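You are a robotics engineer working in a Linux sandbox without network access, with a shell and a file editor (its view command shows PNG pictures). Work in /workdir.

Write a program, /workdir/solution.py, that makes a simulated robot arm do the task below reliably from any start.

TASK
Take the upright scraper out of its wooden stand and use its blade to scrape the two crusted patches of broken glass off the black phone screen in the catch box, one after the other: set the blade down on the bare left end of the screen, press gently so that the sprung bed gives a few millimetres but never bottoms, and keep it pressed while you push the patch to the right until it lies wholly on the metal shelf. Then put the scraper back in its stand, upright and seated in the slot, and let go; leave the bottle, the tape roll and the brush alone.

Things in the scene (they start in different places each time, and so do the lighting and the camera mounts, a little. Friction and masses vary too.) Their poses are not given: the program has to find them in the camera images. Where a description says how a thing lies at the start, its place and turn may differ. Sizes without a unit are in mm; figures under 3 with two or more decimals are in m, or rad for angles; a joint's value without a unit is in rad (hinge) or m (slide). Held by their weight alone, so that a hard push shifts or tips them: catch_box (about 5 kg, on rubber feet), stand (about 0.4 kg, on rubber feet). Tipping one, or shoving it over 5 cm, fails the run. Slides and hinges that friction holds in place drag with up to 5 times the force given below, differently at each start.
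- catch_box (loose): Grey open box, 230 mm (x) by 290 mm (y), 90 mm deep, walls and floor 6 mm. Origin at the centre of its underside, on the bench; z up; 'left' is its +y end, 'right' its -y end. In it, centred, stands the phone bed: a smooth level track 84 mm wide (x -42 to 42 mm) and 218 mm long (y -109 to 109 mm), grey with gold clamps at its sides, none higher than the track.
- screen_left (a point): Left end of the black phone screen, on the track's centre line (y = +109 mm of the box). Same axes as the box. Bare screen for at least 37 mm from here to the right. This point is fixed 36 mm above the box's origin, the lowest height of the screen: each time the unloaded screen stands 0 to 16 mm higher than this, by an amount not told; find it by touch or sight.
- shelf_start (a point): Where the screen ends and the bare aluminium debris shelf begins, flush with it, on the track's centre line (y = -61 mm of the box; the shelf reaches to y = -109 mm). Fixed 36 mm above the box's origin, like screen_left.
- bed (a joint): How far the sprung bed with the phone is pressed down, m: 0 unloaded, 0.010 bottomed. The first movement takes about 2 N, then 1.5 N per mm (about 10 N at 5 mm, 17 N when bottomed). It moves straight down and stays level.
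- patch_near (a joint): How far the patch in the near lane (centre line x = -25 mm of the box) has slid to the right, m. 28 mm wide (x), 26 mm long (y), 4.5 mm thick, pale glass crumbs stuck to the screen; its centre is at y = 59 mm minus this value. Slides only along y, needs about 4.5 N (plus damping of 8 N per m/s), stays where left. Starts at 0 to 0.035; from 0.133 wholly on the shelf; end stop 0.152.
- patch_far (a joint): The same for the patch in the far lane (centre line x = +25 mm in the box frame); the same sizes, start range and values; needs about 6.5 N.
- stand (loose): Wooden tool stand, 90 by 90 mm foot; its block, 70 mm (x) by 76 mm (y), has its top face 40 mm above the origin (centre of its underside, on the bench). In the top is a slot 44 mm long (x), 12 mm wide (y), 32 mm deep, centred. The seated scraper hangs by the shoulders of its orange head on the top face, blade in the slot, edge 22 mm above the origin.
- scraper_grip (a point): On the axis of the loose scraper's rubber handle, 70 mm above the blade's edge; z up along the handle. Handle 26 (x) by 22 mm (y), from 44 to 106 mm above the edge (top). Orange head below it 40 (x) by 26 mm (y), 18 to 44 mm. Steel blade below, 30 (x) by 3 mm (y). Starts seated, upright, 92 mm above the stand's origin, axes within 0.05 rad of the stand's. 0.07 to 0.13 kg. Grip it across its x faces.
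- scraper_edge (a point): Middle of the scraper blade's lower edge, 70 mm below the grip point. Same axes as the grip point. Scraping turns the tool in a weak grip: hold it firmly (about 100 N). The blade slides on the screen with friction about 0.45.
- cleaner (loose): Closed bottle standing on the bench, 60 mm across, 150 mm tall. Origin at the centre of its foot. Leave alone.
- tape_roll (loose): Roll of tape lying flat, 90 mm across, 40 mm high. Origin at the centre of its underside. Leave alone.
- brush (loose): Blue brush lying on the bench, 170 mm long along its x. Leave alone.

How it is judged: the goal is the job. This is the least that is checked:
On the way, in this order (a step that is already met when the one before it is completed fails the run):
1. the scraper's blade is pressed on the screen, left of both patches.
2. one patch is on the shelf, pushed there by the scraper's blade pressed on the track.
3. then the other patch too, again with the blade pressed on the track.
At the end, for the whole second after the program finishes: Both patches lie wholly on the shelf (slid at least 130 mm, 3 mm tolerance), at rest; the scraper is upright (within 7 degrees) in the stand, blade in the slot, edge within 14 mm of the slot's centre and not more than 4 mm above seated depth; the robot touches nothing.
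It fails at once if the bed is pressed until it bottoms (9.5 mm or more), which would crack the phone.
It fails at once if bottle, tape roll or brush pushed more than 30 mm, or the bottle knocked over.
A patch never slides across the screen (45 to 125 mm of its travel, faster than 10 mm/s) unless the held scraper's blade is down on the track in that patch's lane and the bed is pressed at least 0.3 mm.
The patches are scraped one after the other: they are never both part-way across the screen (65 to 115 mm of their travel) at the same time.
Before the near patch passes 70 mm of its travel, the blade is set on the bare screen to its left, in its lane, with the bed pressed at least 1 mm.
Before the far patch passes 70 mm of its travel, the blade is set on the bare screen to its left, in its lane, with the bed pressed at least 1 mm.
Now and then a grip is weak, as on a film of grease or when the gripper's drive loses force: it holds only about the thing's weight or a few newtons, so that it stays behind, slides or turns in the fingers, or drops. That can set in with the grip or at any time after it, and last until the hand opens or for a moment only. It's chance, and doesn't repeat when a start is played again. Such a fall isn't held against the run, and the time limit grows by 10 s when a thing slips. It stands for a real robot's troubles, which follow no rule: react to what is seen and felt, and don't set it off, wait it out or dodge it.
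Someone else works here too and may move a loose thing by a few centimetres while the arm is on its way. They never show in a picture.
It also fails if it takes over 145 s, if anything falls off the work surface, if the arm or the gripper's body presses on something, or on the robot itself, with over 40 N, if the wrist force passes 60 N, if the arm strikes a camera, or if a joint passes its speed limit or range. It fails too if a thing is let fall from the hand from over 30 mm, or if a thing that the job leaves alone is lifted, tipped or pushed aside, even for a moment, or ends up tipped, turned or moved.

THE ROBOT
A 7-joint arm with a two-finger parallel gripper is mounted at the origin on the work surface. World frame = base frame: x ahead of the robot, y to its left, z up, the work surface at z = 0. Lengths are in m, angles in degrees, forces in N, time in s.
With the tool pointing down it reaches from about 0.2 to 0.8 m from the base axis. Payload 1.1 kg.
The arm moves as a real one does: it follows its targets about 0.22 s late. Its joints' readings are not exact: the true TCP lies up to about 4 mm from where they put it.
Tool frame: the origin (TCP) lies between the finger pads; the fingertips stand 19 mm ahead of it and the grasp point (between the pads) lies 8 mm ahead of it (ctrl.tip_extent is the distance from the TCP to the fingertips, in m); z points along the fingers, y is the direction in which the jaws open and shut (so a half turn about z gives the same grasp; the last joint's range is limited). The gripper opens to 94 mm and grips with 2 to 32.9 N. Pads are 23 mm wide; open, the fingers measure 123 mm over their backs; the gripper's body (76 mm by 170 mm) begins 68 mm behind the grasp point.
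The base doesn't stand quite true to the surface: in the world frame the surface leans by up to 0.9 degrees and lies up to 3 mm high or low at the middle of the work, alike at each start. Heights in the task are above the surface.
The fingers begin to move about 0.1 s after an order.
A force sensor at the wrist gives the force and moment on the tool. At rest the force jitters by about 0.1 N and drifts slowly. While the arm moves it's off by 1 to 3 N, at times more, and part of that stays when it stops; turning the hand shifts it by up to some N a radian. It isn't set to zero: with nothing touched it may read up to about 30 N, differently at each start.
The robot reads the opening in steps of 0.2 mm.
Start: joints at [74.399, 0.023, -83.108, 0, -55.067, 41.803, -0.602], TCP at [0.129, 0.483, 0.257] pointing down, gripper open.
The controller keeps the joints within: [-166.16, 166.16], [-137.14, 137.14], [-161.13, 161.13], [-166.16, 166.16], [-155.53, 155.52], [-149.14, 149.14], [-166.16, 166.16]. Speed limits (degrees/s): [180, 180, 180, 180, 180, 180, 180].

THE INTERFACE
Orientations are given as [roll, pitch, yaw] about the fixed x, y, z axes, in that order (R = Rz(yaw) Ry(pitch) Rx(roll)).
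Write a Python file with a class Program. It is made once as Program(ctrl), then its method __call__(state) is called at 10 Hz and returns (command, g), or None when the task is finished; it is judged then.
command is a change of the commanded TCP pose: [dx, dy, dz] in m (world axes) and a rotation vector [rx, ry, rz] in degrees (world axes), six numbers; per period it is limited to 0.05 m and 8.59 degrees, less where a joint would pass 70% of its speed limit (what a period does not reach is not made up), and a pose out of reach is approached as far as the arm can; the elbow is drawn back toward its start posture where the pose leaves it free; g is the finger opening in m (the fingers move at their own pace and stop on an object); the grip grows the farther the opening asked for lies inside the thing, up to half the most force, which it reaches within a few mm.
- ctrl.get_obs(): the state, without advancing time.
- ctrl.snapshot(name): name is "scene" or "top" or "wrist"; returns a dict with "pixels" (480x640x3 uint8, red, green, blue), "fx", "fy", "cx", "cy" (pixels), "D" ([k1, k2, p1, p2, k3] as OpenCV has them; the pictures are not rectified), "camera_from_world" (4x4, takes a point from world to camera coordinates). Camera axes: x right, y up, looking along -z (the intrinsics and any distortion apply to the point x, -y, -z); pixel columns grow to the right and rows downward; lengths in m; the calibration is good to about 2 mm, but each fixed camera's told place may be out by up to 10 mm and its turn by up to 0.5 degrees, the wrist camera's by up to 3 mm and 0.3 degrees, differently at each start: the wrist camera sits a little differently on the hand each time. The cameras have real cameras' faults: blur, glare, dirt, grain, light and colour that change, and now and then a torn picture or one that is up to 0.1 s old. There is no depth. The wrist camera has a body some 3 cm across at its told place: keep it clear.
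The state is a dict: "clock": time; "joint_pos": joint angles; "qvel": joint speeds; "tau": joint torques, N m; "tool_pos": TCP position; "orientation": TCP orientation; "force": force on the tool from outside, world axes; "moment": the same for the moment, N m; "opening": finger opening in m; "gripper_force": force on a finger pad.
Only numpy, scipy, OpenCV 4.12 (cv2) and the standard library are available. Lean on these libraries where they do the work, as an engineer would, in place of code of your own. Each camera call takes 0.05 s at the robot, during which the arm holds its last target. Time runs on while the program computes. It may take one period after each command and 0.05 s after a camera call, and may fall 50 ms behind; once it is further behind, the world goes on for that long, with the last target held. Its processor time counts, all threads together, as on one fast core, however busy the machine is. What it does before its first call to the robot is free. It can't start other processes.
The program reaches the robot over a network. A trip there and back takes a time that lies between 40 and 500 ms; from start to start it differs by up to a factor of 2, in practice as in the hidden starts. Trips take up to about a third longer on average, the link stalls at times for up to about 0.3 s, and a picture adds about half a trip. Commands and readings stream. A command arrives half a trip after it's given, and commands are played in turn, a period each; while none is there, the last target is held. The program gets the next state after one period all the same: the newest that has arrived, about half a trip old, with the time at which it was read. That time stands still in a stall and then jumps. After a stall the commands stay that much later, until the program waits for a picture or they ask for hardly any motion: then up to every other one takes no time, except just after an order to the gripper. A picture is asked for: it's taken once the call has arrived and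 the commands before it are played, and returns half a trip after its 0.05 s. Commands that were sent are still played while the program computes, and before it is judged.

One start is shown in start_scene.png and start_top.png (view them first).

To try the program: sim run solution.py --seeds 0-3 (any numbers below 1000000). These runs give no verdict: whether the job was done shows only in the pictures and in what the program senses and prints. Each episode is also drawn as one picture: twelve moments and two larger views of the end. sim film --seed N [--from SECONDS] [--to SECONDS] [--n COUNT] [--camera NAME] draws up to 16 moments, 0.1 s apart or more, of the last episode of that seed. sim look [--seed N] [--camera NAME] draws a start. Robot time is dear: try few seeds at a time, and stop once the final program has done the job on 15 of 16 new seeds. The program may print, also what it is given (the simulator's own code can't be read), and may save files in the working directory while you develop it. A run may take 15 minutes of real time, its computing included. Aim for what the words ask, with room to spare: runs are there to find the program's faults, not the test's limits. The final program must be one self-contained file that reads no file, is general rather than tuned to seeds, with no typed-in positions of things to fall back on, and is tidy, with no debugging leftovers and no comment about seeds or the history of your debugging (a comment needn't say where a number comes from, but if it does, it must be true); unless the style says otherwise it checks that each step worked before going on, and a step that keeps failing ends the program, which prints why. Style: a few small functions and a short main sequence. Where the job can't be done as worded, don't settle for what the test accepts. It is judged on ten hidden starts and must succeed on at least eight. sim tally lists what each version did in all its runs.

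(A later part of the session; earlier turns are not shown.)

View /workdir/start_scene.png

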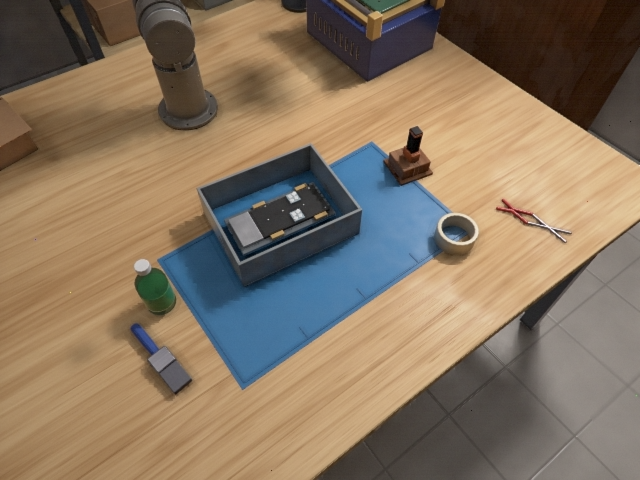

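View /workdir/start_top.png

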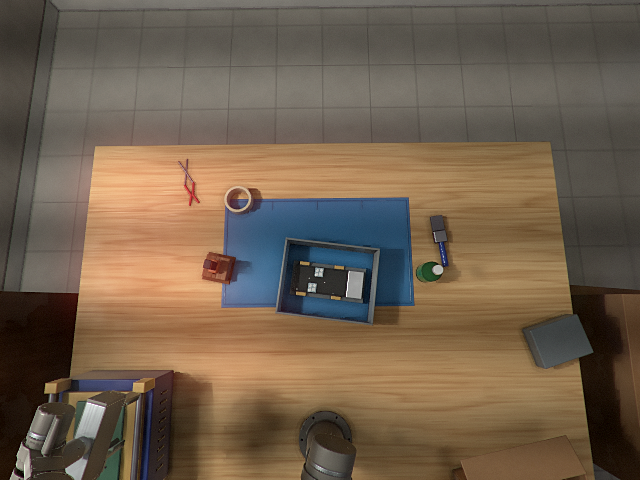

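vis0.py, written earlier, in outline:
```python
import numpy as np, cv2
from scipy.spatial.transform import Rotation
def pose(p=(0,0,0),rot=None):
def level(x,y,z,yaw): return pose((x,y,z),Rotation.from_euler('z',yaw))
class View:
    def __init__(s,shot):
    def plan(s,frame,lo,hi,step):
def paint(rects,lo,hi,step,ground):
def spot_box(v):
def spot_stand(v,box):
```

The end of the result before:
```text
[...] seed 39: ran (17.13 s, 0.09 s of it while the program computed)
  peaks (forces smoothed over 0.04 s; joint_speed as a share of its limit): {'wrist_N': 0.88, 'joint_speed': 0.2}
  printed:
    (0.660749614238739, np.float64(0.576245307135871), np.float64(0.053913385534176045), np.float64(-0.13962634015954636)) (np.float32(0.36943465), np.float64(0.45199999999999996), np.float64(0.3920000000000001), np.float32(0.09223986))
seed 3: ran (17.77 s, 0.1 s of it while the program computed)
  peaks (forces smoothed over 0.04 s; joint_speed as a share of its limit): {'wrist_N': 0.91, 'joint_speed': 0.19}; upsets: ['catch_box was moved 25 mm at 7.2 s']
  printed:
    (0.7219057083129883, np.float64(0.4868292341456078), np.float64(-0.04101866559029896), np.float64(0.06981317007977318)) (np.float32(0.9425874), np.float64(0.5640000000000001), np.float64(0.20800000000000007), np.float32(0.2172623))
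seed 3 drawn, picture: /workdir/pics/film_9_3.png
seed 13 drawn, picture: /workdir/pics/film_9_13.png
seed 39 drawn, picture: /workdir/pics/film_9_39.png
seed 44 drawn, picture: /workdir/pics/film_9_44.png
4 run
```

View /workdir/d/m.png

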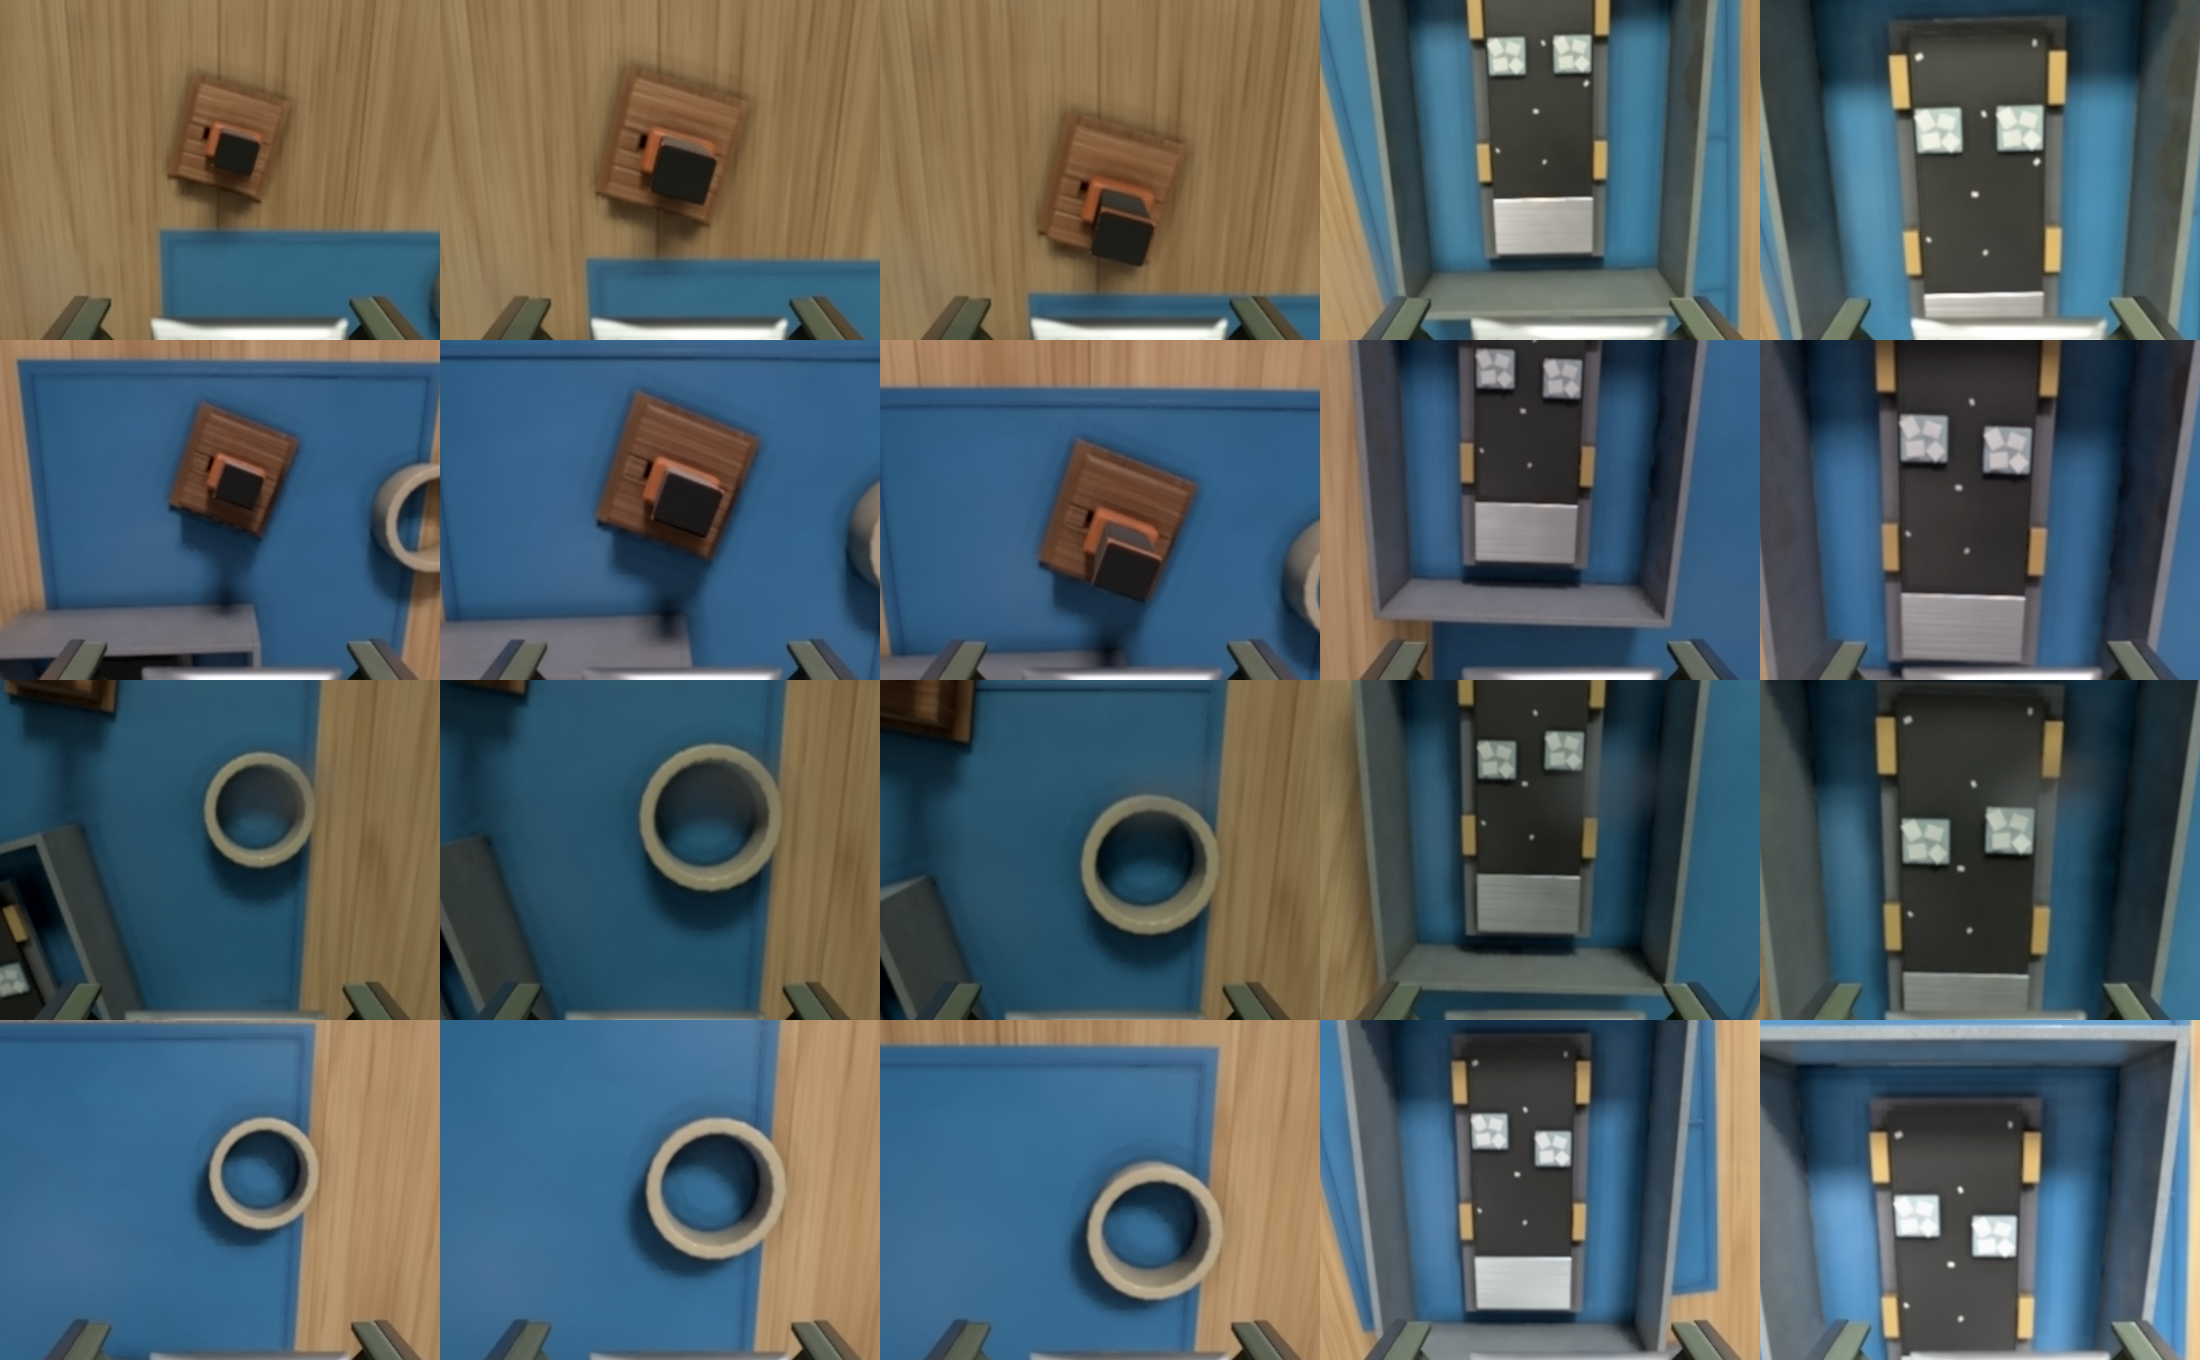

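```bash
cd /workdir; python3 -c "
from vis0 import *
import pickle,glob
fs=sorted(glob.glob('d/p2_*'))
D=[pickle.load(open(f,'rb'))[0] for f in fs]
a=[cv2.resize(D[0][4]['pixels'][90:290,240:440,::-1],None,fx=4,fy=4,interpolation=cv2.INTER_CUBIC),cv2.resize(D[1][4]['pixels'][80:280,240:440,::-1],None,fx=4,fy=4,interpolation=cv2.INTER_CUBIC)]
cv2.imwrite('d/m.png',np.hstack(a))
o=[]
for p in D+[pickle.load(open(f,'rb'))[0] for f in sorted(glob.glob('d/p1_*'))]:
    o.append(np.vstack([View(p[i]).plan(level(0,0,.04,0),(.15,-.4),(.85,.6),.003)[...,::-1] for i in (0,1)]))
cv2.imwrite('d/m2.png',np.hstack(o).astype('u1'))
"
```

View /workdir/d/m.png

View /workdir/d/m2.png

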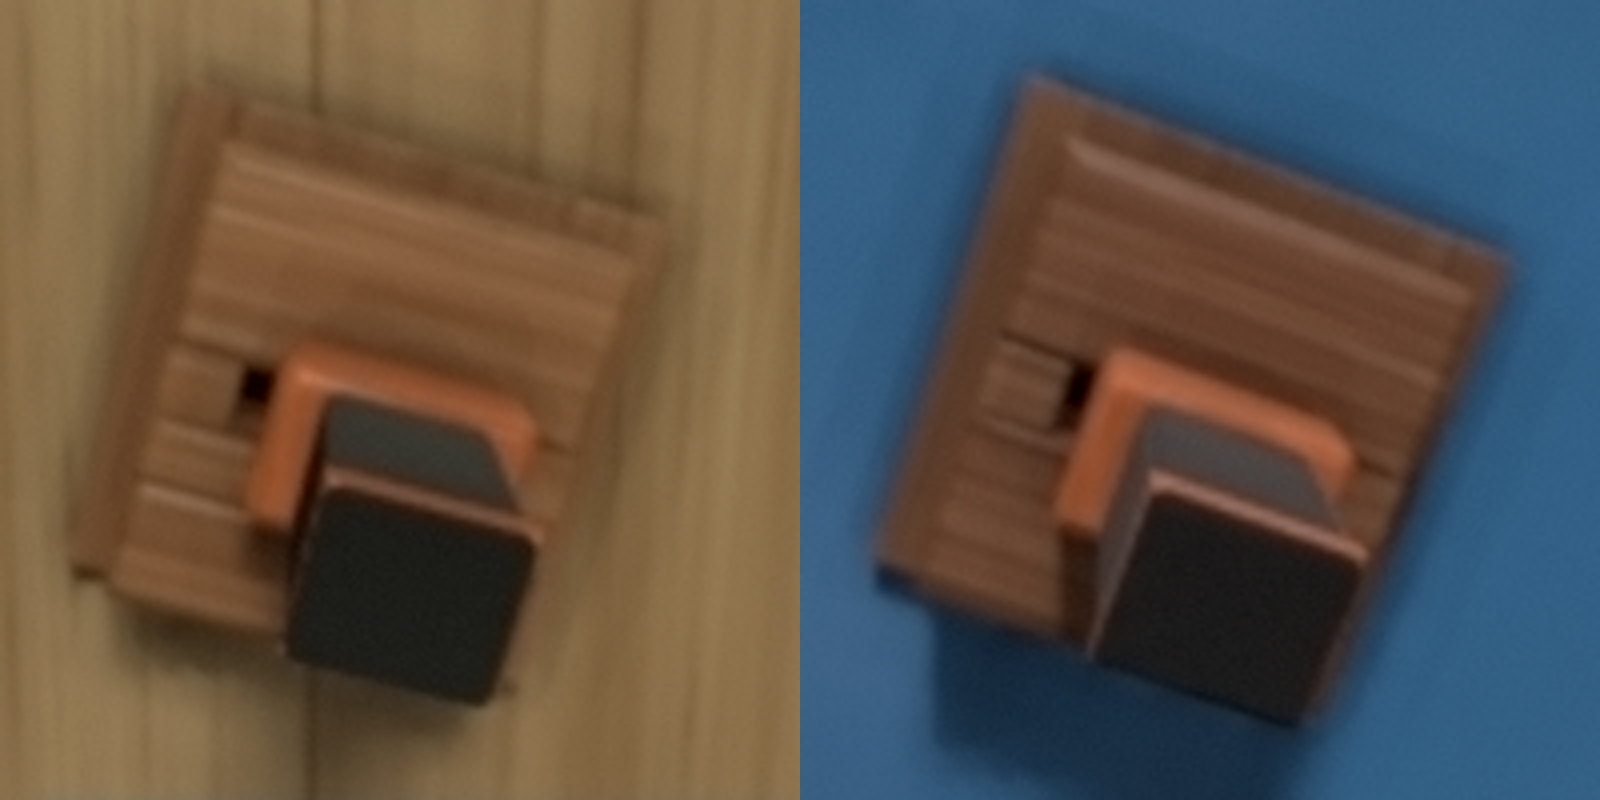

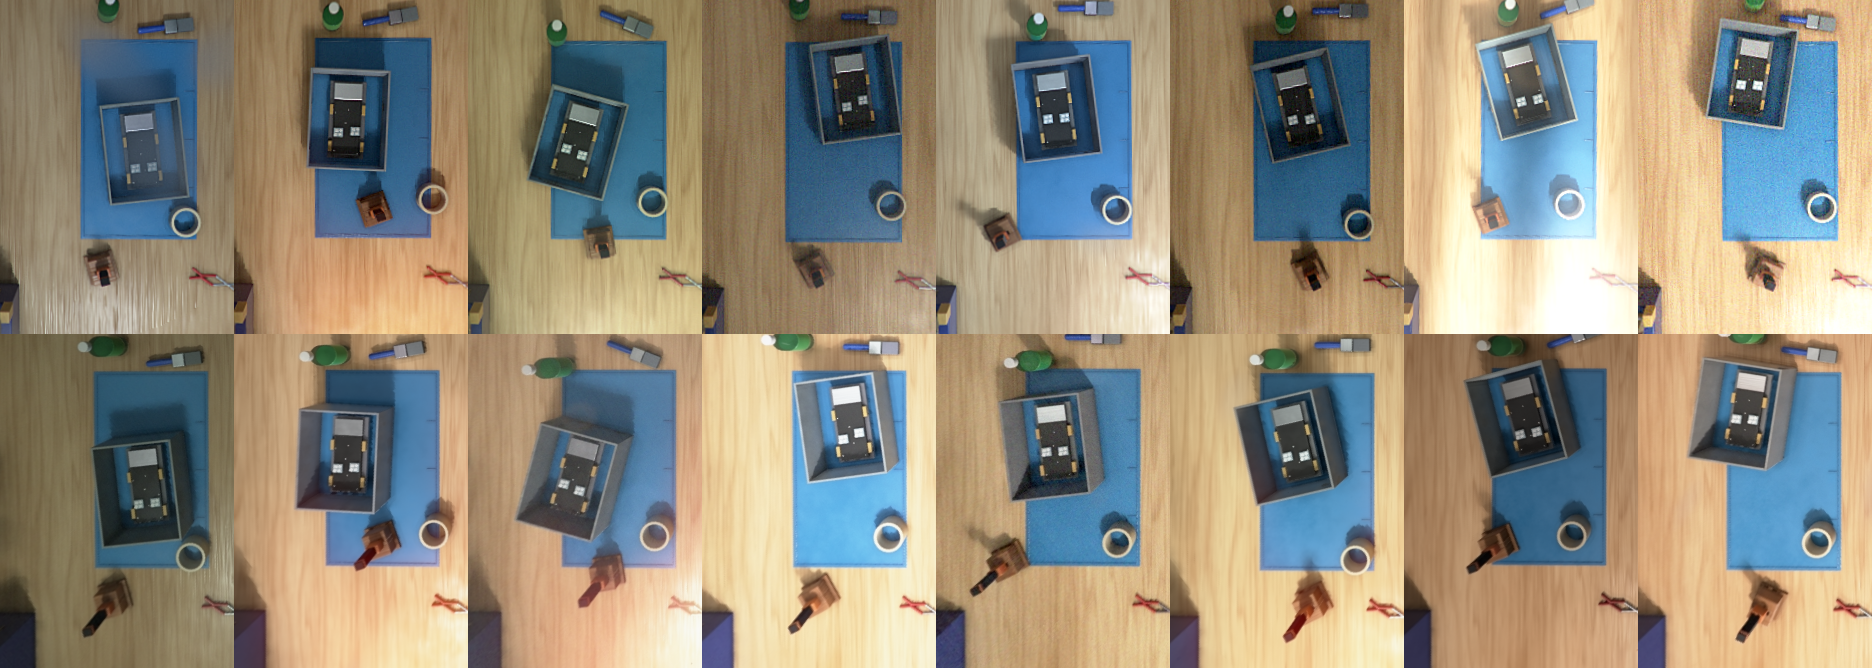

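```bash
cd /workdir; cat > vis1.py <<'E'
from vis0 import *
from scipy.optimize import least_squares
from scipy.ndimage import map_coordinates
def apply(T,p): return np.asarray(p)@T[:3,:3].T+T[:3,3]
def pix(v,pts):
    h=apply(v.P,pts); return h[...,:2]/h[...,2:]
class Model:
    def __init__(s,blocks,spacing=3):
        b=np.array(blocks,float).reshape(-1,3,2)/1000; s.lo,s.hi=b[...,0],b[...,1]
        pts,dirs=[],[]
        for blk in b:
            for ax in range(3):
                n=int((blk[ax,1]-blk[ax,0])*1000/spacing)
                along=np.linspace(*blk[ax],n+1)[1:-1]
                g=np.meshgrid(*[along if k==ax else np.unique(blk[k]) for k in range(3)])
                p=np.stack(g,-1).reshape(-1,3); pts.append(p); dirs.append(np.tile(np.eye(3)[ax],(len(p),1)))
        s.pts,s.dirs=np.vstack(pts),np.vstack(dirs)
    def seen(s,v,T):
        ray=(apply(np.linalg.inv(T),v.eye)-s.pts)[:,None]+1e-9
        a,b=(s.lo+2e-4-s.pts[:,None])/ray,(s.hi-2e-4-s.pts[:,None])/ray
        near,far=np.minimum(a,b).max(2),np.maximum(a,b).min(2)
        solid=(s.hi-s.lo).min(1)>5e-4
        ok=~((near<far)&(far>0)&solid).any(1)
        p=s.pts[ok]; uv=pix(v,apply(T,p)); t=pix(v,apply(T,p+1e-3*s.dirs[ok]))-uv
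        ln=np.linalg.norm(t,axis=1); n=t[:,::-1]*[1,-1]/ln[:,None]
        ok=(uv[:,0]>8)&(uv[:,0]<632)&(uv[:,1]>8)&(uv[:,1]<v.rows)&(ln>.4*ln.max())
        return p[ok],uv[ok],n[ok]
def prep(v,rows=472):
    v.rows=rows
    L=np.log(cv2.GaussianBlur(v.rgb,None,1.0)+20)
    f=np.dstack([L.mean(2),2*(L[...,0]-L[...,1]),2*(L[...,1]-L[...,2])])
    v.gx,v.gy=cv2.Sobel(f,-1,1,0,scale=1/8),cv2.Sobel(f,-1,0,1,scale=1/8)
    return v
def contrast(v,uv,n):
    uv=uv.astype(np.float32)
    g=cv2.remap(v.gx,uv,None,cv2.INTER_LINEAR)*n[...,:1]+cv2.remap(v.gy,uv,None,cv2.INTER_LINEAR)*n[...,1:]
    return np.linalg.norm(g,axis=-1)
def search(v,model,poses,shifts):
    best=(-1,None)
    for T in poses:
        p,_,n=model.seen(v,T); k=max(1,len(p)//120); p,n=p[::k],n[::k]
        c=contrast(v,pix(v,apply(T,p)+shifts[:,None]),n.astype(np.float32))
        sc=(c/(c+.05)).mean(1); i=sc.argmax()
        if sc[i]>best[0]: best=(sc[i],pose(shifts[i])@T)
    return best
def nudge(T,d): return T@pose(d[:3],Rotation.from_rotvec(d[3:]))
def refine(views,model,T0,sigma,reach=(6,4,3,2,2)):
    sigma=np.array(sigma); x=np.zeros(6)
    for r in reach:
        found=[]; off=np.arange(-r,r+.1,.25); hit=[]
        for v in views:
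            p,uv,n=model.seen(v,nudge(T0,x*sigma))
            c=contrast(v,uv[:,None]+off[:,None]*n[:,None],n[:,None]); i=(c*np.exp(-.5*(off/r)**2)).argmax(1); pk=c[np.arange(len(i)),i]
            w=pk/(pk+.05)*(abs(off[i])<r); hit.append(w*(abs(off[i])<1.5))
            found.append((v,p,uv+off[i,None]*n,n,w))
        def res(x):
            T=nudge(T0,x*sigma)
            return np.concatenate([w*((pix(v,apply(T,p))-e)*n).sum(1) for v,p,e,n,w in found]+[x*.7])
        x=least_squares(res,x,loss='soft_l1',f_scale=.5,max_nfev=6).x
    return nudge(T0,x*sigma),np.concatenate(hit).mean()
def grid(r,step):
    a=np.arange(-r,r+1e-9,step); return np.stack(np.meshgrid(a,a,[0]),-1).reshape(-1,3)
def draw(v,model,T,z=3,size=220):
    p,uv,n=model.seen(v,T); c=np.clip(uv.mean(0).astype(int)-size//2,0,[640-size,480-size])
    im=cv2.resize(v.rgb[c[1]:c[1]+size,c[0]:c[0]+size,::-1].astype('u1'),None,fx=z,fy=z,interpolation=cv2.INTER_CUBIC)
    for q in uv: cv2.circle(im,np.round((q-c+.5)*z-.5).astype(int),1,(0,255,0),-1)
    return im
def show(T): return np.round(np.r_[T[:3,3]*1000,Rotation.from_matrix(T[:3,:3]).as_euler('xyz',degrees=True)],1)
SCR=[(-13,13,-11,11,44,106),(-20,20,-13,13,18,44),(-15,15,-1.5,1.5,0,18)]
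STAND=[(-45,45,-45,45,0,8),(-35,35,-38,38,8,40)]
RIM=[(-115,115,-145,145,90,90),(-109,109,-139,139,90,90)]
E
cat > t1.py <<'E'
from vis1 import *
import pickle,glob,time
D=[pickle.load(open(f,'rb'))[0] for f in sorted(glob.glob('d/p2_*'))]
M=Model(STAND+[(*b[:4],b[4]+22,b[5]+22) for b in SCR]); o=[]
for p in D[:2]:
    top=View(p[0]); b=spot_box(top); s=spot_stand(top,b[1:3]); vs=[prep(View(q),285) for q in p[2:5]]
    t=time.process_time()
    sc,T=search(vs[0],M,[level(s[1],s[2],0,a) for a in np.radians(np.arange(-45,46,5))],grid(.04,.002)); print(sc,show(T),time.process_time()-t)
    for V in ([vs[0]],[vs[1]],[vs[2]],vs):
        t=time.process_time();T1,q=refine(V,M,T,[.01,.01,.005,.005,.005,.1]); print(q,show(T1),time.process_time()-t)
    o.append(np.hstack([draw(v,M,T1) for v in vs]))
cv2.imwrite('d/m.png',np.vstack(o))
R=Model(RIM,6); o=[]
for p in D:
    top=View(p[0]); b=spot_box(top); vs=[prep(View(q),285) for q in p[5:7]]
    sc,T=search(vs[0],R,[level(b[1],b[2],0,b[3]+a) for a in np.radians(np.arange(-10,11,2))],grid(.04,.002))
    T1,q=refine(vs[:1],R,T,[.01,.01,.005,.005,.005,.1]); print(sc,q,show(T1))
    o.append(vs[0].plan(T1@pose((0,0,.044)),(-.06,-.125),(.06,.125),.00025)[...,::-1])
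cv2.imwrite('d/m2.png',np.hstack(o).astype('u1'))
E
python3 t1.py
```

View /workdir/d/m.png

View /workdir/d/m2.png

```text
0.47597465 [460. 416.   0.   0.   0. -15.] 1.4044207490000002
0.5161697465894726 [ 4.584e+02  4.165e+02 -5.100e+00  2.000e-01  9.000e-01 -1.560e+01] 0.062137347999999815
0.48694992557291966 [ 4.579e+02  4.165e+02 -4.700e+00 -1.000e-01  1.100e+00 -1.570e+01] 0.058997776
0.46684018987745735 [ 4.572e+02  4.155e+02 -5.400e+00 -4.000e-01  1.400e+00 -1.530e+01] 0.04696734100000022
0.49517830210107394 [ 4.576e+02  4.162e+02 -4.800e+00 -2.000e-01  1.300e+00 -1.560e+01] 0.08916447000000005
0.72798836 [574. 238.   0.   0.   0. -20.] 1.225176802
0.7067183274260859 [ 5.737e+02  2.385e+02  9.700e+00  4.000e-01  7.000e-01 -1.960e+01] 0.04658810099999933
0.7171302578649063 [ 5.739e+02  2.385e+02  5.600e+00  4.000e-01  8.000e-01 -1.960e+01] 0.05115184199999945
0.6533612713347843 [ 5.737e+02  2.391e+02  5.900e+00  2.000e-01  8.000e-01 -1.990e+01] 0.050064170999999824
0.6801498891173291 [ 5.738e+02  2.388e+02  6.000e+00  4.000e-01  8.000e-01 -1.970e+01] 0.08840112900000019
0.7032997 0.728894246394615 [ 5.745e+02  4.590e+01  1.000e+00 -2.000e-01 -0.000e+00 -6.500e+00]
0.66602814 0.6830721337664557 [ 4.749e+02 -3.700e+01  1.400e+00 -2.000e-01 -1.000e-01  2.300e+00]
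0.6460673 0.7013255882333601 [ 4.671e+02  2.260e+01  1.800e+00 -5.000e-01 -1.000e-01  1.470e+01]
0.6471975 0.7380800569018487 [ 5.797e+02 -1.471e+02  3.700e+00 -1.000e-01 -1.000e-01 -8.000e+00]
```

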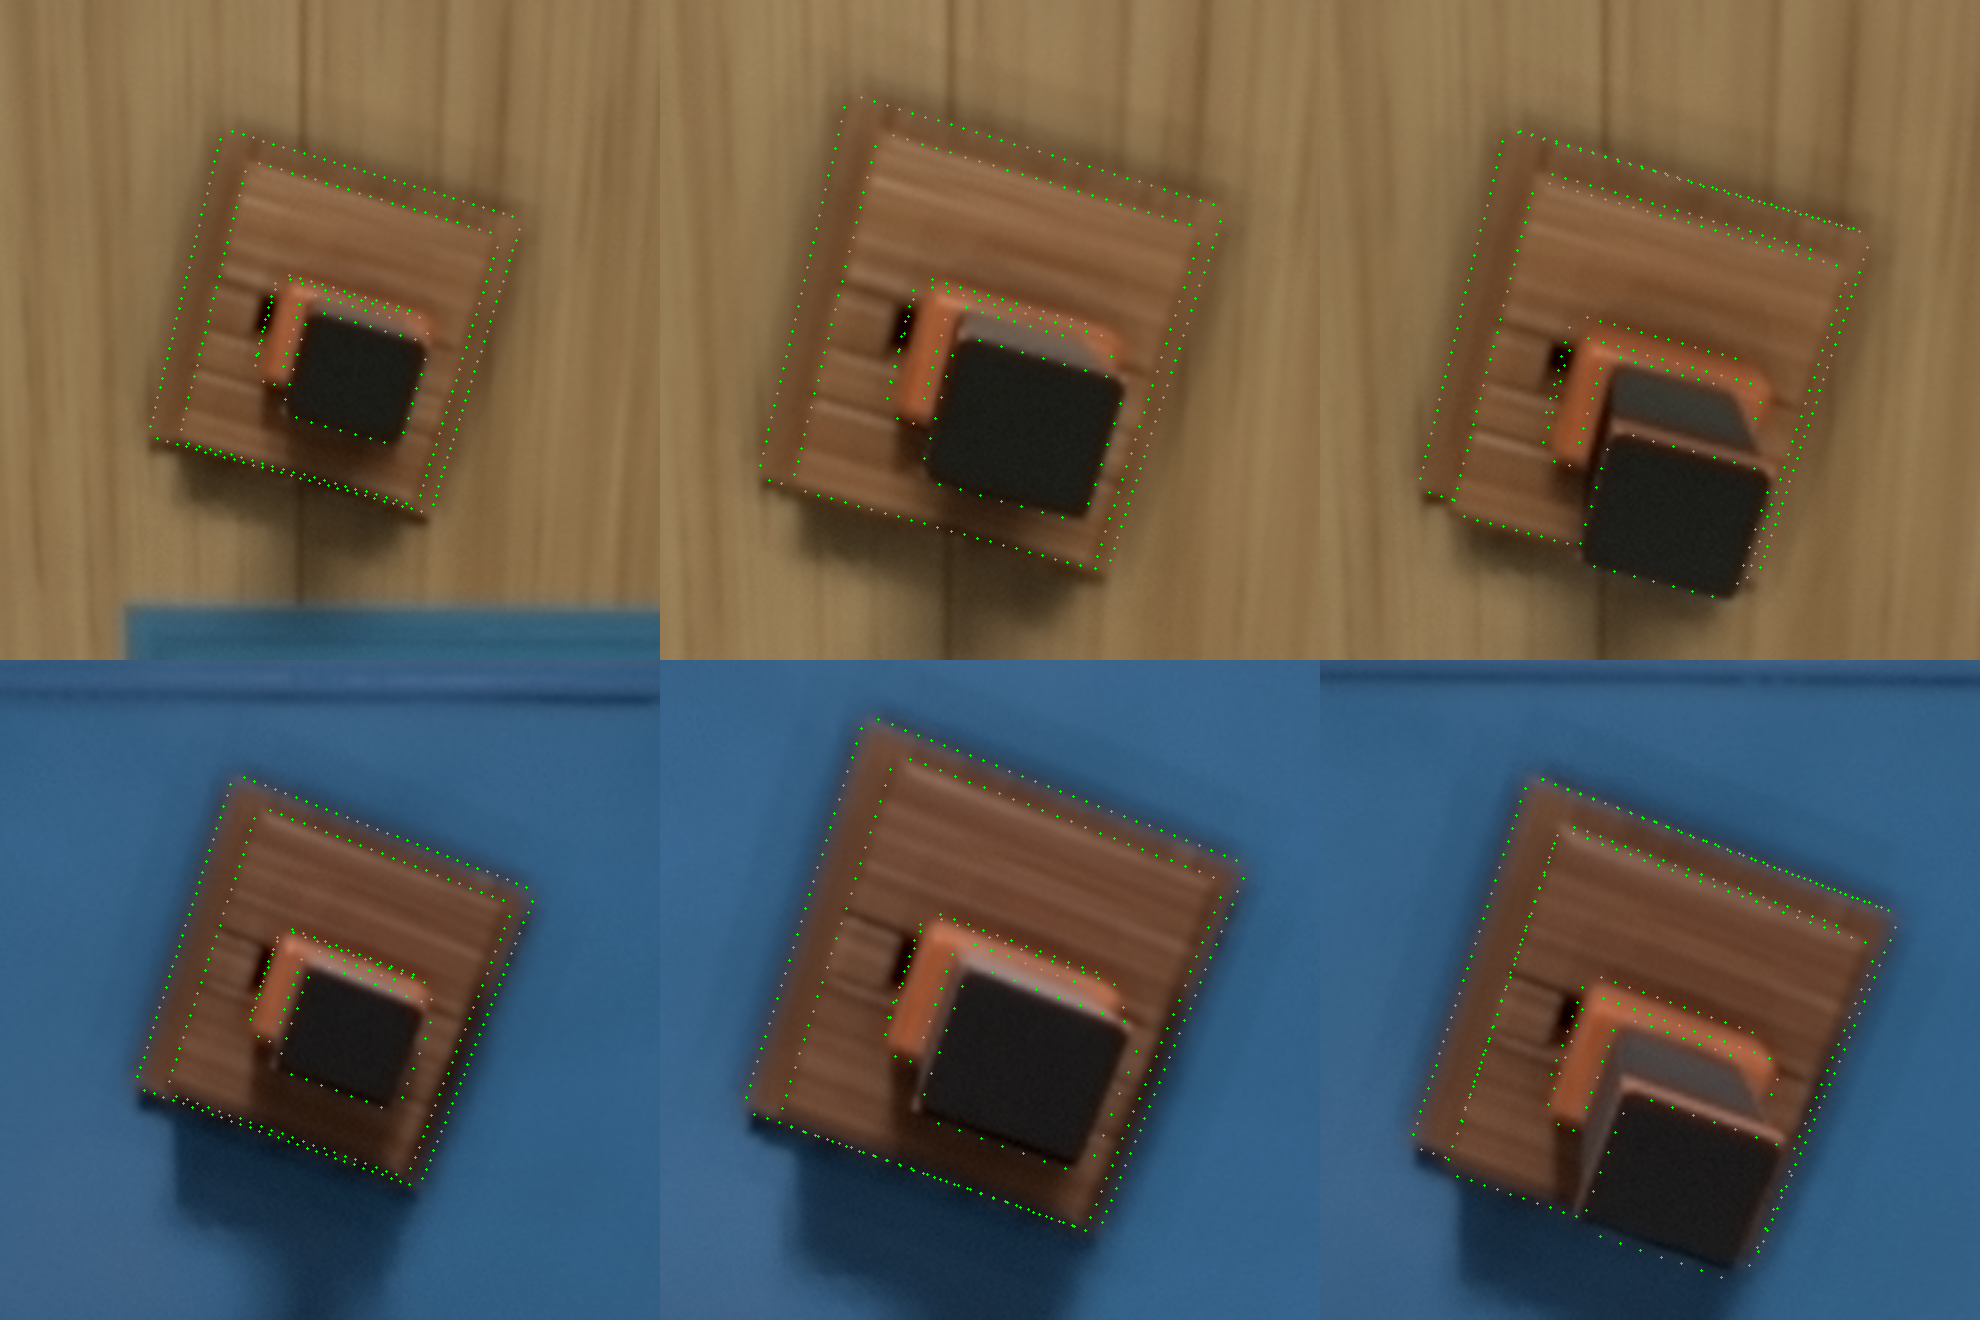

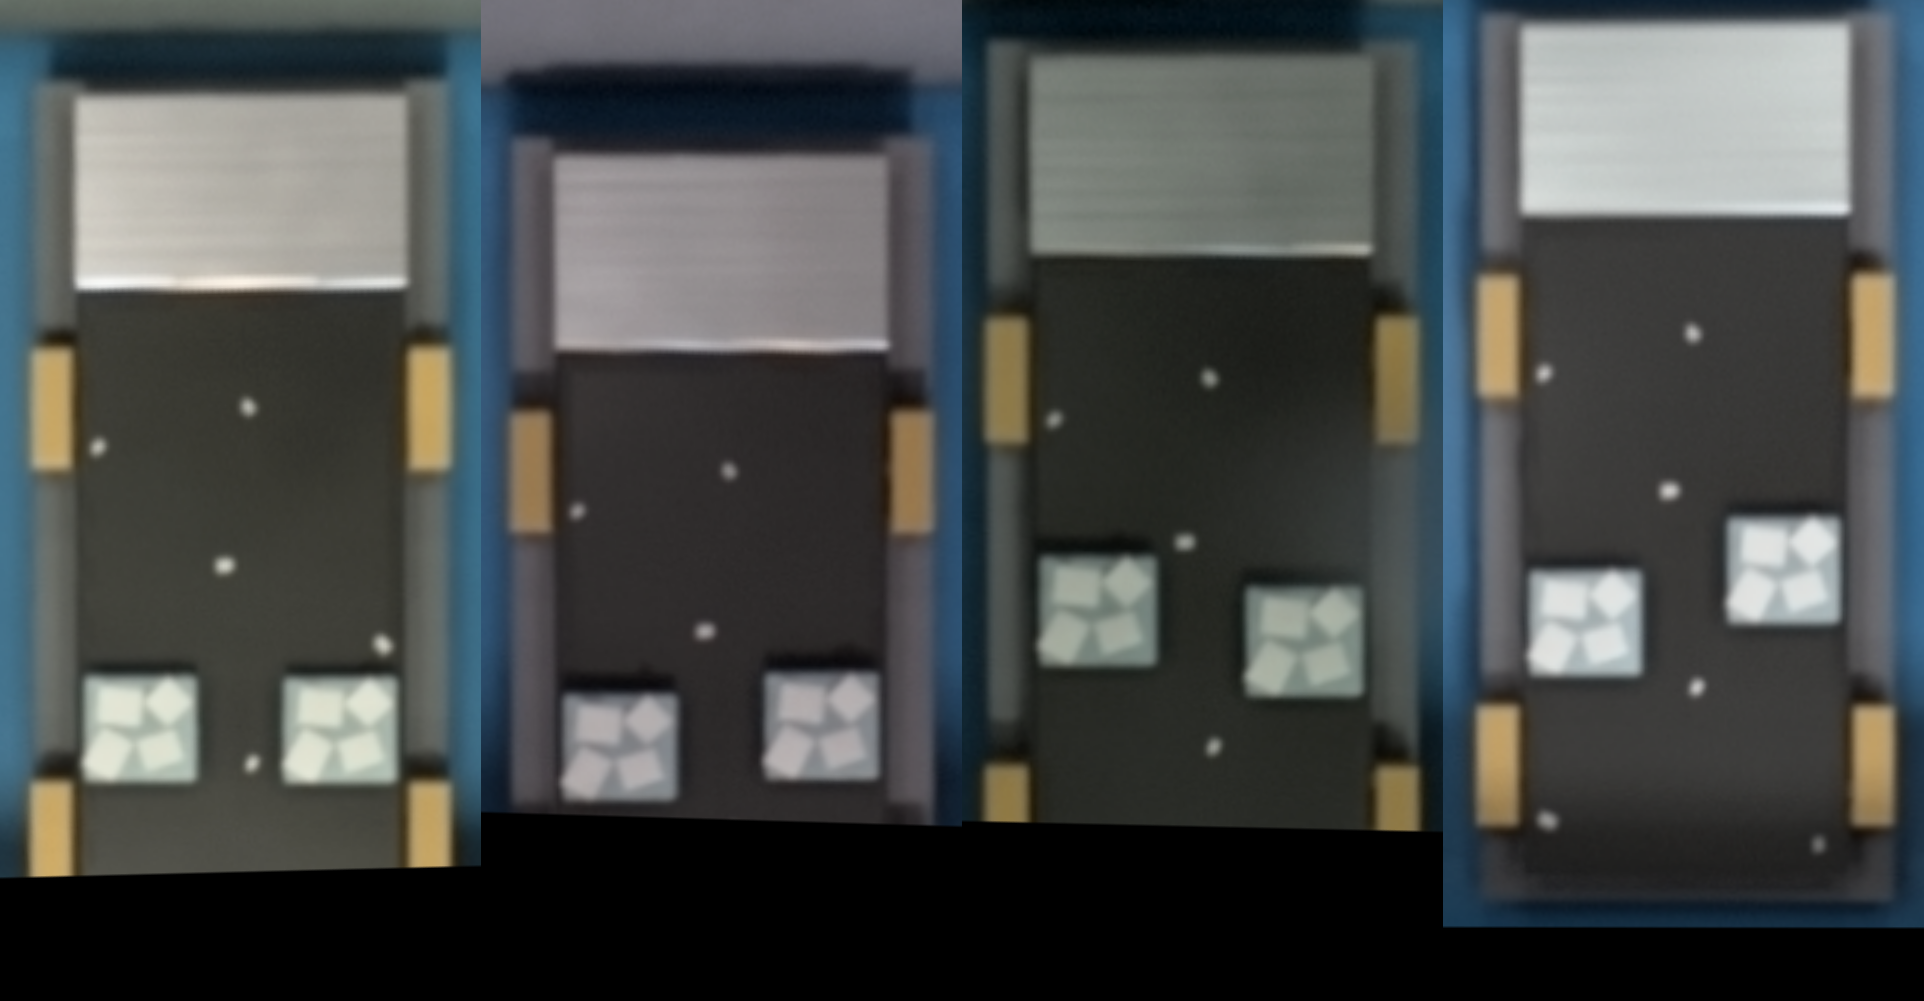

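```bash
cd /workdir; cat >> vis1.py <<'E'
BED=[(-42,42,-109,-61,0,0)]+[(x,x+10,y,y+30,0,0) for x in (-52,42) for y in (-45,62)]
def stand_map(v):
    step,lo=.004,np.array([.1,-.7])
    L=np.log(cv2.GaussianBlur(v.plan(level(0,0,.03,0),lo,(.9,.7),step),None,1)+10)
    from scipy.ndimage import median_filter
    def blob(f):
        inner=median_filter(f[::2,::2],7); m=cv2.blur(f,(7,7))[::2,::2]
        ring=[np.roll(m,np.round(12*np.array([np.cos(a),np.sin(a)])).astype(int),(0,1)) for a in np.arange(8)*np.pi/4]
        return inner-np.sort(ring,axis=0)[-3]
    return np.clip(np.minimum(2*blob(L[...,0]-L[...,1]),blob(-L[...,1])),0,None)
def spot_stand(vs,box):
    sc=sum(stand_map(v) for v in vs); sc=cv2.GaussianBlur(sc,None,2)
    y,x=np.indices(sc.shape)*.008+np.array([-.7,.1])[:,None,None]
    q=apply(np.linalg.inv(box),np.dstack([x,y,0*x]))
    sc[(np.hypot(x,y)<.25)|(np.hypot(x,y)>.8)|((abs(q[...,0])<.135)&(abs(q[...,1])<.165))]=0
    i=np.unravel_index(sc.argmax(),sc.shape); b=sc[i]; sc[np.hypot(x-x[i],y-y[i])<.08]=0
    return b,x[i],y[i],sc.max()
E
cat > t2.py <<'E'
from vis1 import *
import pickle,glob,time
for f in sorted(glob.glob('d/p[12]_*')):
    p=pickle.load(open(f,'rb'))[0]; vs=[View(q) for q in p[:2]]; b=spot_box(vs[0]); B=level(b[1],b[2],0,b[3]);t=time.process_time()
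    print(np.round(spot_stand(vs,B),3),time.process_time()-t)
    if 'p2' in f:
        M=Model(BED); vs=[prep(View(q),285) for q in p[5:7]]
        sc,T=search(vs[0],M,[level(b[1],b[2],.044,b[3]+a) for a in np.radians(np.arange(-10,11,2))],grid(.04,.002))
        for V in (vs[:1],vs[1:],vs):
            T1,q=refine(V,M,T,[.01,.01,.02,.005,.005,.1]); print('   ',sc,q,show(T1))
E
python3 t2.py
cat > x1_main.py <<'E'
import pickle,time
np.set_printoptions(precision=4,suppress=True,linewidth=150)
HAND=pose(rot=Rotation.from_euler('xyz',[180,0,-90],degrees=True))
class Program:
    def __init__(s,c):
        s.c=c; s.gen=None; s.g=.094; s.log=[]; s.pics=[]; s.tag=''
    def __call__(s,st):
        s.st=st
        if s.gen is None:
            s.T=pose(st['tool_pos'],Rotation.from_euler('xyz',st['orientation'],degrees=True)); s.gen=s.main()
        s.log.append(dict(st,cmd=s.T,tag=s.tag))
        r=next(s.gen,None)
        if r is None: pickle.dump((s.pics,s.log),open(f'd/{NAME}_{time.time():.2f}.pkl','wb'))
        return r
    def step(s,T):
        c=np.r_[T[:3,3]-s.T[:3,3],Rotation.from_matrix(T[:3,:3]@s.T[:3,:3].T).as_rotvec(degrees=True)]; s.T=T
        return c,s.g
    def wait(s,n):
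        for i in range(n): yield s.step(s.T)
    def move(s,T,v=.25,w=5):
        T0=s.T; rv=Rotation.from_matrix(T[:3,:3]@T0[:3,:3].T).as_rotvec(); d=T[:3,3]-T0[:3,3]; n=int(max(np.linalg.norm(d)/v,np.linalg.norm(rv)/.8)*15)+2
        for i in range(1,n+1):
            u=i/n; u=u*u*(3-2*u)
            yield s.step(pose(T0[:3,3]+u*d,Rotation.from_rotvec(rv*u)*Rotation.from_matrix(T0[:3,:3])))
        yield from s.wait(w)
    def snap(s,n):
        p=s.c.snapshot(n); p['name']=n; p['st']=s.c.get_obs(); p['tag']=s.tag; p['cmd']=s.T; s.pics.append(p); return prep(View(p),285 if n=='wrist' else 472)
    def touch(s,thr,v=.0005,lim=.04):
        yield from s.wait(4)
        f0=s.st['force'].copy()
        for i in range(int(lim/v)):
            if s.st['force'][2]-f0[2]>thr: break
            yield s.step(pose((0,0,-v))@s.T)
        return f0
    def main(s):
        vs=[s.snap('top'),s.snap('scene')]; b=spot_box(vs[0]); B=level(b[1],b[2],.044,b[3]); t=spot_stand(vs,B)
        yield from s.move(pose((t[1],t[2]-.02,.24))@HAND); v=s.snap('wrist')
        M=Model(STAND+[(*b[:4],b[4]+22,b[5]+22) for b in SCR])
        sc,S=search(v,M,[level(t[1],t[2],0,a) for a in np.radians(np.arange(-45,46,5))],grid(.045,.003))
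        S,q=refine([v],M,S,[.01,.01,.005,.005,.005,.1])
        yield from s.move(S@pose((0,0,.165))@HAND); v=s.snap('wrist')
        sc,S=search(v,M,[S@level(0,0,0,a) for a in np.radians(np.arange(-10,11,5))],grid(.04,.002))
        S,q=refine([v],M,S,[.01,.01,.005,.005,.005,.1]); print(q,show(S))
        C,q=refine([v],Model(SCR[:2]),S@pose((0,0,.022)),[.003,.003,.001,.003,.003,.03]); print(q,show(C))
        C=level(*C[:3,3],np.arctan2(C[1,0],C[0,0]))
        s.g=.06; yield from s.move(C@pose((0,0,.143))@HAND,w=0)
        yield from s.move(C@pose((0,0,max(H,.048)+.008))@HAND,.1); s.tag='palm'
        if H<.048:
            f0=yield from s.touch(3,lim=.016); z=s.st['tool_pos'][2]; print('palm at',z-.008-C[2,3]); T=s.T.copy(); T[2,3]=z+GAP
            yield from s.move(T)
        h=s.T[2,3]-C[2,3]; s.snap('wrist'); s.tag='grip'
        s.g=0; yield from s.wait(15); print(s.st['opening'],s.st['gripper_force'],h); s.snap('wrist')
        s.tag='lift'; yield from s.move(pose((0,0,.11))@s.T,.15); s.snap('wrist')
        yield from s.move(B@pose((0,-.05,.19))@HAND); v=s.snap('wrist'); M=Model(BED)
        sc,B=search(v,M,[B@level(0,0,0,a) for a in np.radians(np.arange(-10,11,2))],grid(.045,.003))
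        B,q=refine([v],M,B,[.01,.01,.02,.005,.005,.1]); print(q,show(B)); B=level(*B[:3,3],np.arctan2(B[1,0],B[0,0]))
        for x in (-.025,.025):
            s.tag='down'
            at=lambda y,z: B@pose((x,y,z+h))@HAND
            yield from s.move(at(.09,.05),w=0); yield from s.move(at(.09,.012),.1)
            f0=yield from s.touch(4,.0004); z=s.st['tool_pos'][2]-.003-B[2,3]-h; print('touch',z)
            yield from s.move(at(.09,z)); s.tag='push'; s.snap('wrist')
            for k,y in enumerate(np.arange(.09,-.0705,-.002)):
                yield s.step(at(y,z))
                if k%4==0:
                    print(f"{s.st['clock']:.1f}",apply(np.linalg.inv(B),s.st['tool_pos'])*1000-[0,0,h*1000],(s.st['force']-f0)@B[:3,:3],s.st['moment']@B[:3,:3],s.st['gripper_force'],s.st['opening'])
            yield from s.wait(5); s.snap('wrist'); s.tag='up'
            yield from s.move(at(-.065,.05),.1); s.snap('wrist')
E
(cat vis0.py; tail -n +2 vis1.py; echo "NAME='x1'; H=.07; GAP=.003"; cat x1_main.py) > x1.py; sim run x1.py --seeds 3
```

```text
[0.594 0.34  0.292 0.109] 0.13333688999999982
[1.106 0.572 0.404 0.63 ] 0.12046598299999989
[0.544 0.412 0.236 0.404] 0.11843712599999989
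[0.628 0.532 0.404 0.232] 0.11998927299999984
[0.528 0.468 0.404 0.04 ] 0.12024386399999987
    0.7692522 0.8120878761407678 [ 5.754e+02  5.430e+01  4.680e+01 -5.000e-01 -0.000e+00 -6.500e+00]
    0.7692522 0.8133481494465774 [575.7  54.9  47.3  -0.   -0.   -6.5]
    0.7692522 0.8046914730194683 [ 5.756e+02  5.470e+01  4.740e+01 -5.000e-01 -1.000e-01 -6.500e+00]
[1.478 0.572 0.212 0.295] 0.11904532300000081
    0.62036985 0.8030178891628134 [ 4.74e+02 -1.27e+01  5.05e+01 -3.00e-01 -0.00e+00  2.30e+00]
    0.62036985 0.7983672681998002 [474.  -12.1  48.6   1.3   0.    2.3]
    0.62036985 0.8027852419997937 [ 4.74e+02 -1.26e+01  4.83e+01  3.00e-01  0.00e+00  2.20e+00]
[0.406 0.532 0.356 0.16 ] 0.12183905199999856
    0.64514995 0.7969624565975493 [466.5  25.1  58.7  -0.8  -0.   14.7]
    0.64514995 0.8035184154816707 [ 4.66e+02  2.62e+01  5.94e+01 -2.00e-01  0.00e+00  1.47e+01]
    0.64514995 0.7944535980966637 [466.3  25.8  59.9  -1.    0.   14.8]
[0.521 0.484 0.396 0.18 ] 0.11969844300000076
    0.77975935 0.8173236104600274 [ 578.6 -157.8   47.2    1.5    0.    -8.1]
    0.77975935 0.8055459611064083 [ 5.787e+02 -1.565e+02  4.770e+01  1.000e-01 -0.000e+00 -8.100e+00]
    0.77975935 0.8134249984531995 [ 5.787e+02 -1.573e+02  4.710e+01  5.000e-01  0.000e+00 -8.100e+00]
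seed 3: ran (66.31 s, 0.46 s of it while the program computed)
  peaks (forces smoothed over 0.04 s; joint_speed as a share of its limit): {'wrist_N': 10.4, 'joint_speed': 0.22}; upsets: ['catch_box was moved 25 mm at 9.9 s']
  printed:
    0.6457187984816299 [574.3 239.8   9.    0.2   1.2 -20.8]
    0.5917360948238858 [573.2 237.9  30.8  -0.7   1.2 -20.2]
    0.025929 16.4112988114357 0.07800000000000001
    0.8004437996376537 [473.9 -12.5  48.9  -0.5   0.1   2.4]
    touch -0.0017558967140114262
    27.2 [-24.5997  90.4888  -1.0131] [-1.3073  0.7353  7.6001] [0.1808 0.296  0.013 ] 16.39844924211502 0.025929
    27.6 [-24.5965  90.488   -1.0114] [-1.4203  0.6593  7.5558] [0.1757 0.2917 0.0205] 16.399131417274475 0.025929
    28.0 [-24.5804  90.4834  -1.0056] [-1.0422  0.5489  7.4304] [0.1504 0.2455 0.0049] 16.400385797023773 0.025929
    28.4 [-24.2212  85.128   -1.6851] [0.0938 2.1317 8.5051] [ 0.447  -0.0068  0.019 ] 16.411899626255035 0.025929
    28.8 [-23.9714  78.4362  -2.3106] [-0.3149  2.1035  9.9414] [ 0.5017 -0.0055  0.0112] 16.41251653432846 0.025929
    29.2 [-23.6941  70.3578  -2.9299] [-0.5349  2.2035 10.4754] [ 0.5363 -0.0093  0.0139] 16.414234042167664 0.025929
    29.6 [-23.4579  62.1615  -3.4149] [-0.1518  2.3162 11.0328] [ 0.5722 -0.0166  0.0168] 16.415497362613678 0.025929
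    30.0 [-23.2403  53.8296  -3.0829] [ 0.0921  2.5135 11.2094] [ 0.5556 -0.0116  0.0145] 16.41434758901596 0.025929
    30.4 [-22.89    46.0128  -3.1191] [0.8346 2.0074 9.9485] [ 0.6444 -0.1705 -0.0229] 16.452309787273407 0.025929
    30.8 [-22.9067  38.0348  -3.422 ] [0.8265 1.9781 9.0775] [ 0.5353 -0.2724 -0.0175] 16.451112627983093 0.025929
    31.2 [-23.1553  29.778   -3.7826] [0.9433 1.8326 6.0052] [ 0.4885 -0.3397 -0.0229] 16.450822949409485 0.025929
    31.6 [-24.6687  17.7937  -2.7557] [0.3303 3.4132 0.7498] [ 0.794  -0.0979  0.0027] 16.449881494045258 0.025929
    32.0 [-25.7266   7.7179  -1.9736] [-0.1571  0.1972  2.4593] [ 0.1691 -0.0828  0.0149] 16.449648141860962 0.025929
    32.4 [-26.3874   0.8792  -1.977 ] [-0.2015  0.3277  2.4002] [ 0.1793 -0.0594  0.0155] 16.45005851984024 0.025929
    32.8 [-25.0705  -8.0523   0.3915] [-0.2672  0.2855  0.2251] [-0.0173 -0.0249  0.0191] 16.450054049491882 0.025929
    33.2 [-25.4211 -14.9461  -0.8493] [-0.401   0.2005 -0.0337] [-0.0121 -0.0296  0.0124] 16.449801921844482 0.025929
    33.6 [-25.1509 -23.1869  -0.956 ] [ 0.2214  0.0996 -0.0326] [-0.0097 -0.0257  0.0166] 16.44965261220932 0.025929
    34.0 [-24.9839 -30.2058  -0.9336] [0.0051 0.202  0.2417] [-0.0173 -0.0274  0.0165] 16.449601650238037 0.025929
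    34.4 [-24.9144 -39.3     -0.9315] [-0.3961 -0.1939  0.1812] [-0.0264 -0.0321  0.0183] 16.449545323848724 0.025929
    34.8 [-24.8219 -46.5768  -0.9388] [0.0957 0.2163 0.1259] [-0.0204 -0.0323  0.0161] 16.44975185394287 0.025929
    35.2 [-24.8115 -55.0784  -0.9378] [ 0.021   0.0668 -0.2415] [-0.0272 -0.0284  0.0143] 16.44975185394287 0.025929
    touch -0.027168164340001785
    52.9 [ 25.0306  91.0841 -26.849 ] [-0.0018  4.2293  3.9322] [ 0.9721 -0.0284  0.0061] 16.449944972991943 0.025929
    53.3 [ 25.029   91.0893 -26.8524] [0.0135 4.245  3.8648] [ 0.974  -0.0245  0.0054] 16.449989676475525 0.025929
    53.7 [ 25.2918  87.5571 -26.9197] [-0.9565  4.1994  2.612 ] [0.9618 0.2295 0.0422] 16.45168125629425 0.025929
    54.1 [ 25.526   80.0743 -27.5702] [0.5552 4.3178 2.3512] [ 0.9205 -0.1914  0.0016] 16.4499369263649 0.025929
    54.6 [ 24.9679  71.7229 -26.4334] [-0.0687  3.8559  1.9543] [ 0.8589 -0.0458  0.0116] 16.449911892414093 0.025929
    55.0 [ 25.1025  62.7512 -26.2719] [0.2114 0.8416 2.684 ] [ 0.1995 -0.0401  0.0084] 16.449924409389496 0.025929
    55.3 [ 25.1735  56.5626 -26.3175] [-0.2308  0.6708  2.958 ] [ 0.215  -0.0382  0.0207] 16.450083553791046 0.025929
    55.7 [ 25.1015  48.8625 -26.4714] [-0.1089  3.1284  1.9631] [ 0.7511 -0.0315  0.0213] 16.449393332004547 0.025929
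    56.1 [ 25.148   39.764  -26.2902] [-0.0701  0.796   2.3184] [ 0.2335 -0.0502  0.0127] 16.449776887893677 0.025929
    56.6 [ 25.1001  32.04   -26.2465] [-0.4588  1.2357  2.5636] [ 0.2349 -0.0399  0.0183] 16.44958734512329 0.025929
    56.9 [ 25.203   25.6534 -26.254 ] [-0.1521  0.8014  2.3575] [ 0.2295 -0.0403  0.0157] 16.44962579011917 0.025929
    57.4 [ 25.0068  16.6606 -26.2509] [-0.1255  0.8766  2.3334] [ 0.2374 -0.0416  0.0181] 16.449788510799408 0.025929
    57.8 [ 24.7004   8.6842 -26.2476] [-0.1487  0.8413  2.7118] [ 0.2384 -0.0415  0.014 ] 16.44994854927063 0.025929
    58.2 [ 24.0191   1.6665 -26.2553] [0.0736 4.0959 2.772 ] [ 0.8795 -0.0901  0.0121] 16.44892930984497 0.025929
    58.5 [ 24.18    -6.5813 -26.864 ] [-0.1374  0.9463  3.2653] [ 0.2538 -0.022   0.0239] 16.449503302574158 0.025929
    58.9 [ 25.2059 -14.7196 -26.4631] [-0.0626  0.787   2.6108] [ 0.2214 -0.0344  0.0149] 16.449540853500366 0.025929
    59.4 [ 24.9606 -22.7803 -26.4837] [0.0273 2.515  2.3442] [ 0.7063 -0.048   0.0142] 16.450358033180237 0.025929
    59.8 [ 25.2566 -31.3146 -26.302 ] [-0.4037  0.924   2.2084] [ 0.2358 -0.0497  0.0129] 16.449796557426453 0.025929
    60.2 [ 25.1732 -39.1351 -26.3389] [0.025  1.2813 2.7863] [ 0.2466 -0.036   0.0176] 16.449514031410217 0.025929
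    60.6 [ 25.1114 -47.4974 -26.3305] [-0.3921  1.0021  2.8141] [ 0.2579 -0.0394  0.0197] 16.449786722660065 0.025929
    61.0 [ 24.3056 -55.2704 -27.1032] [0.0172 0.3866 0.206 ] [-0.0307 -0.0312  0.011 ] 16.450050473213196 0.025929
seed 3 drawn, picture: /workdir/pics/film_10_3.png
1 run
```

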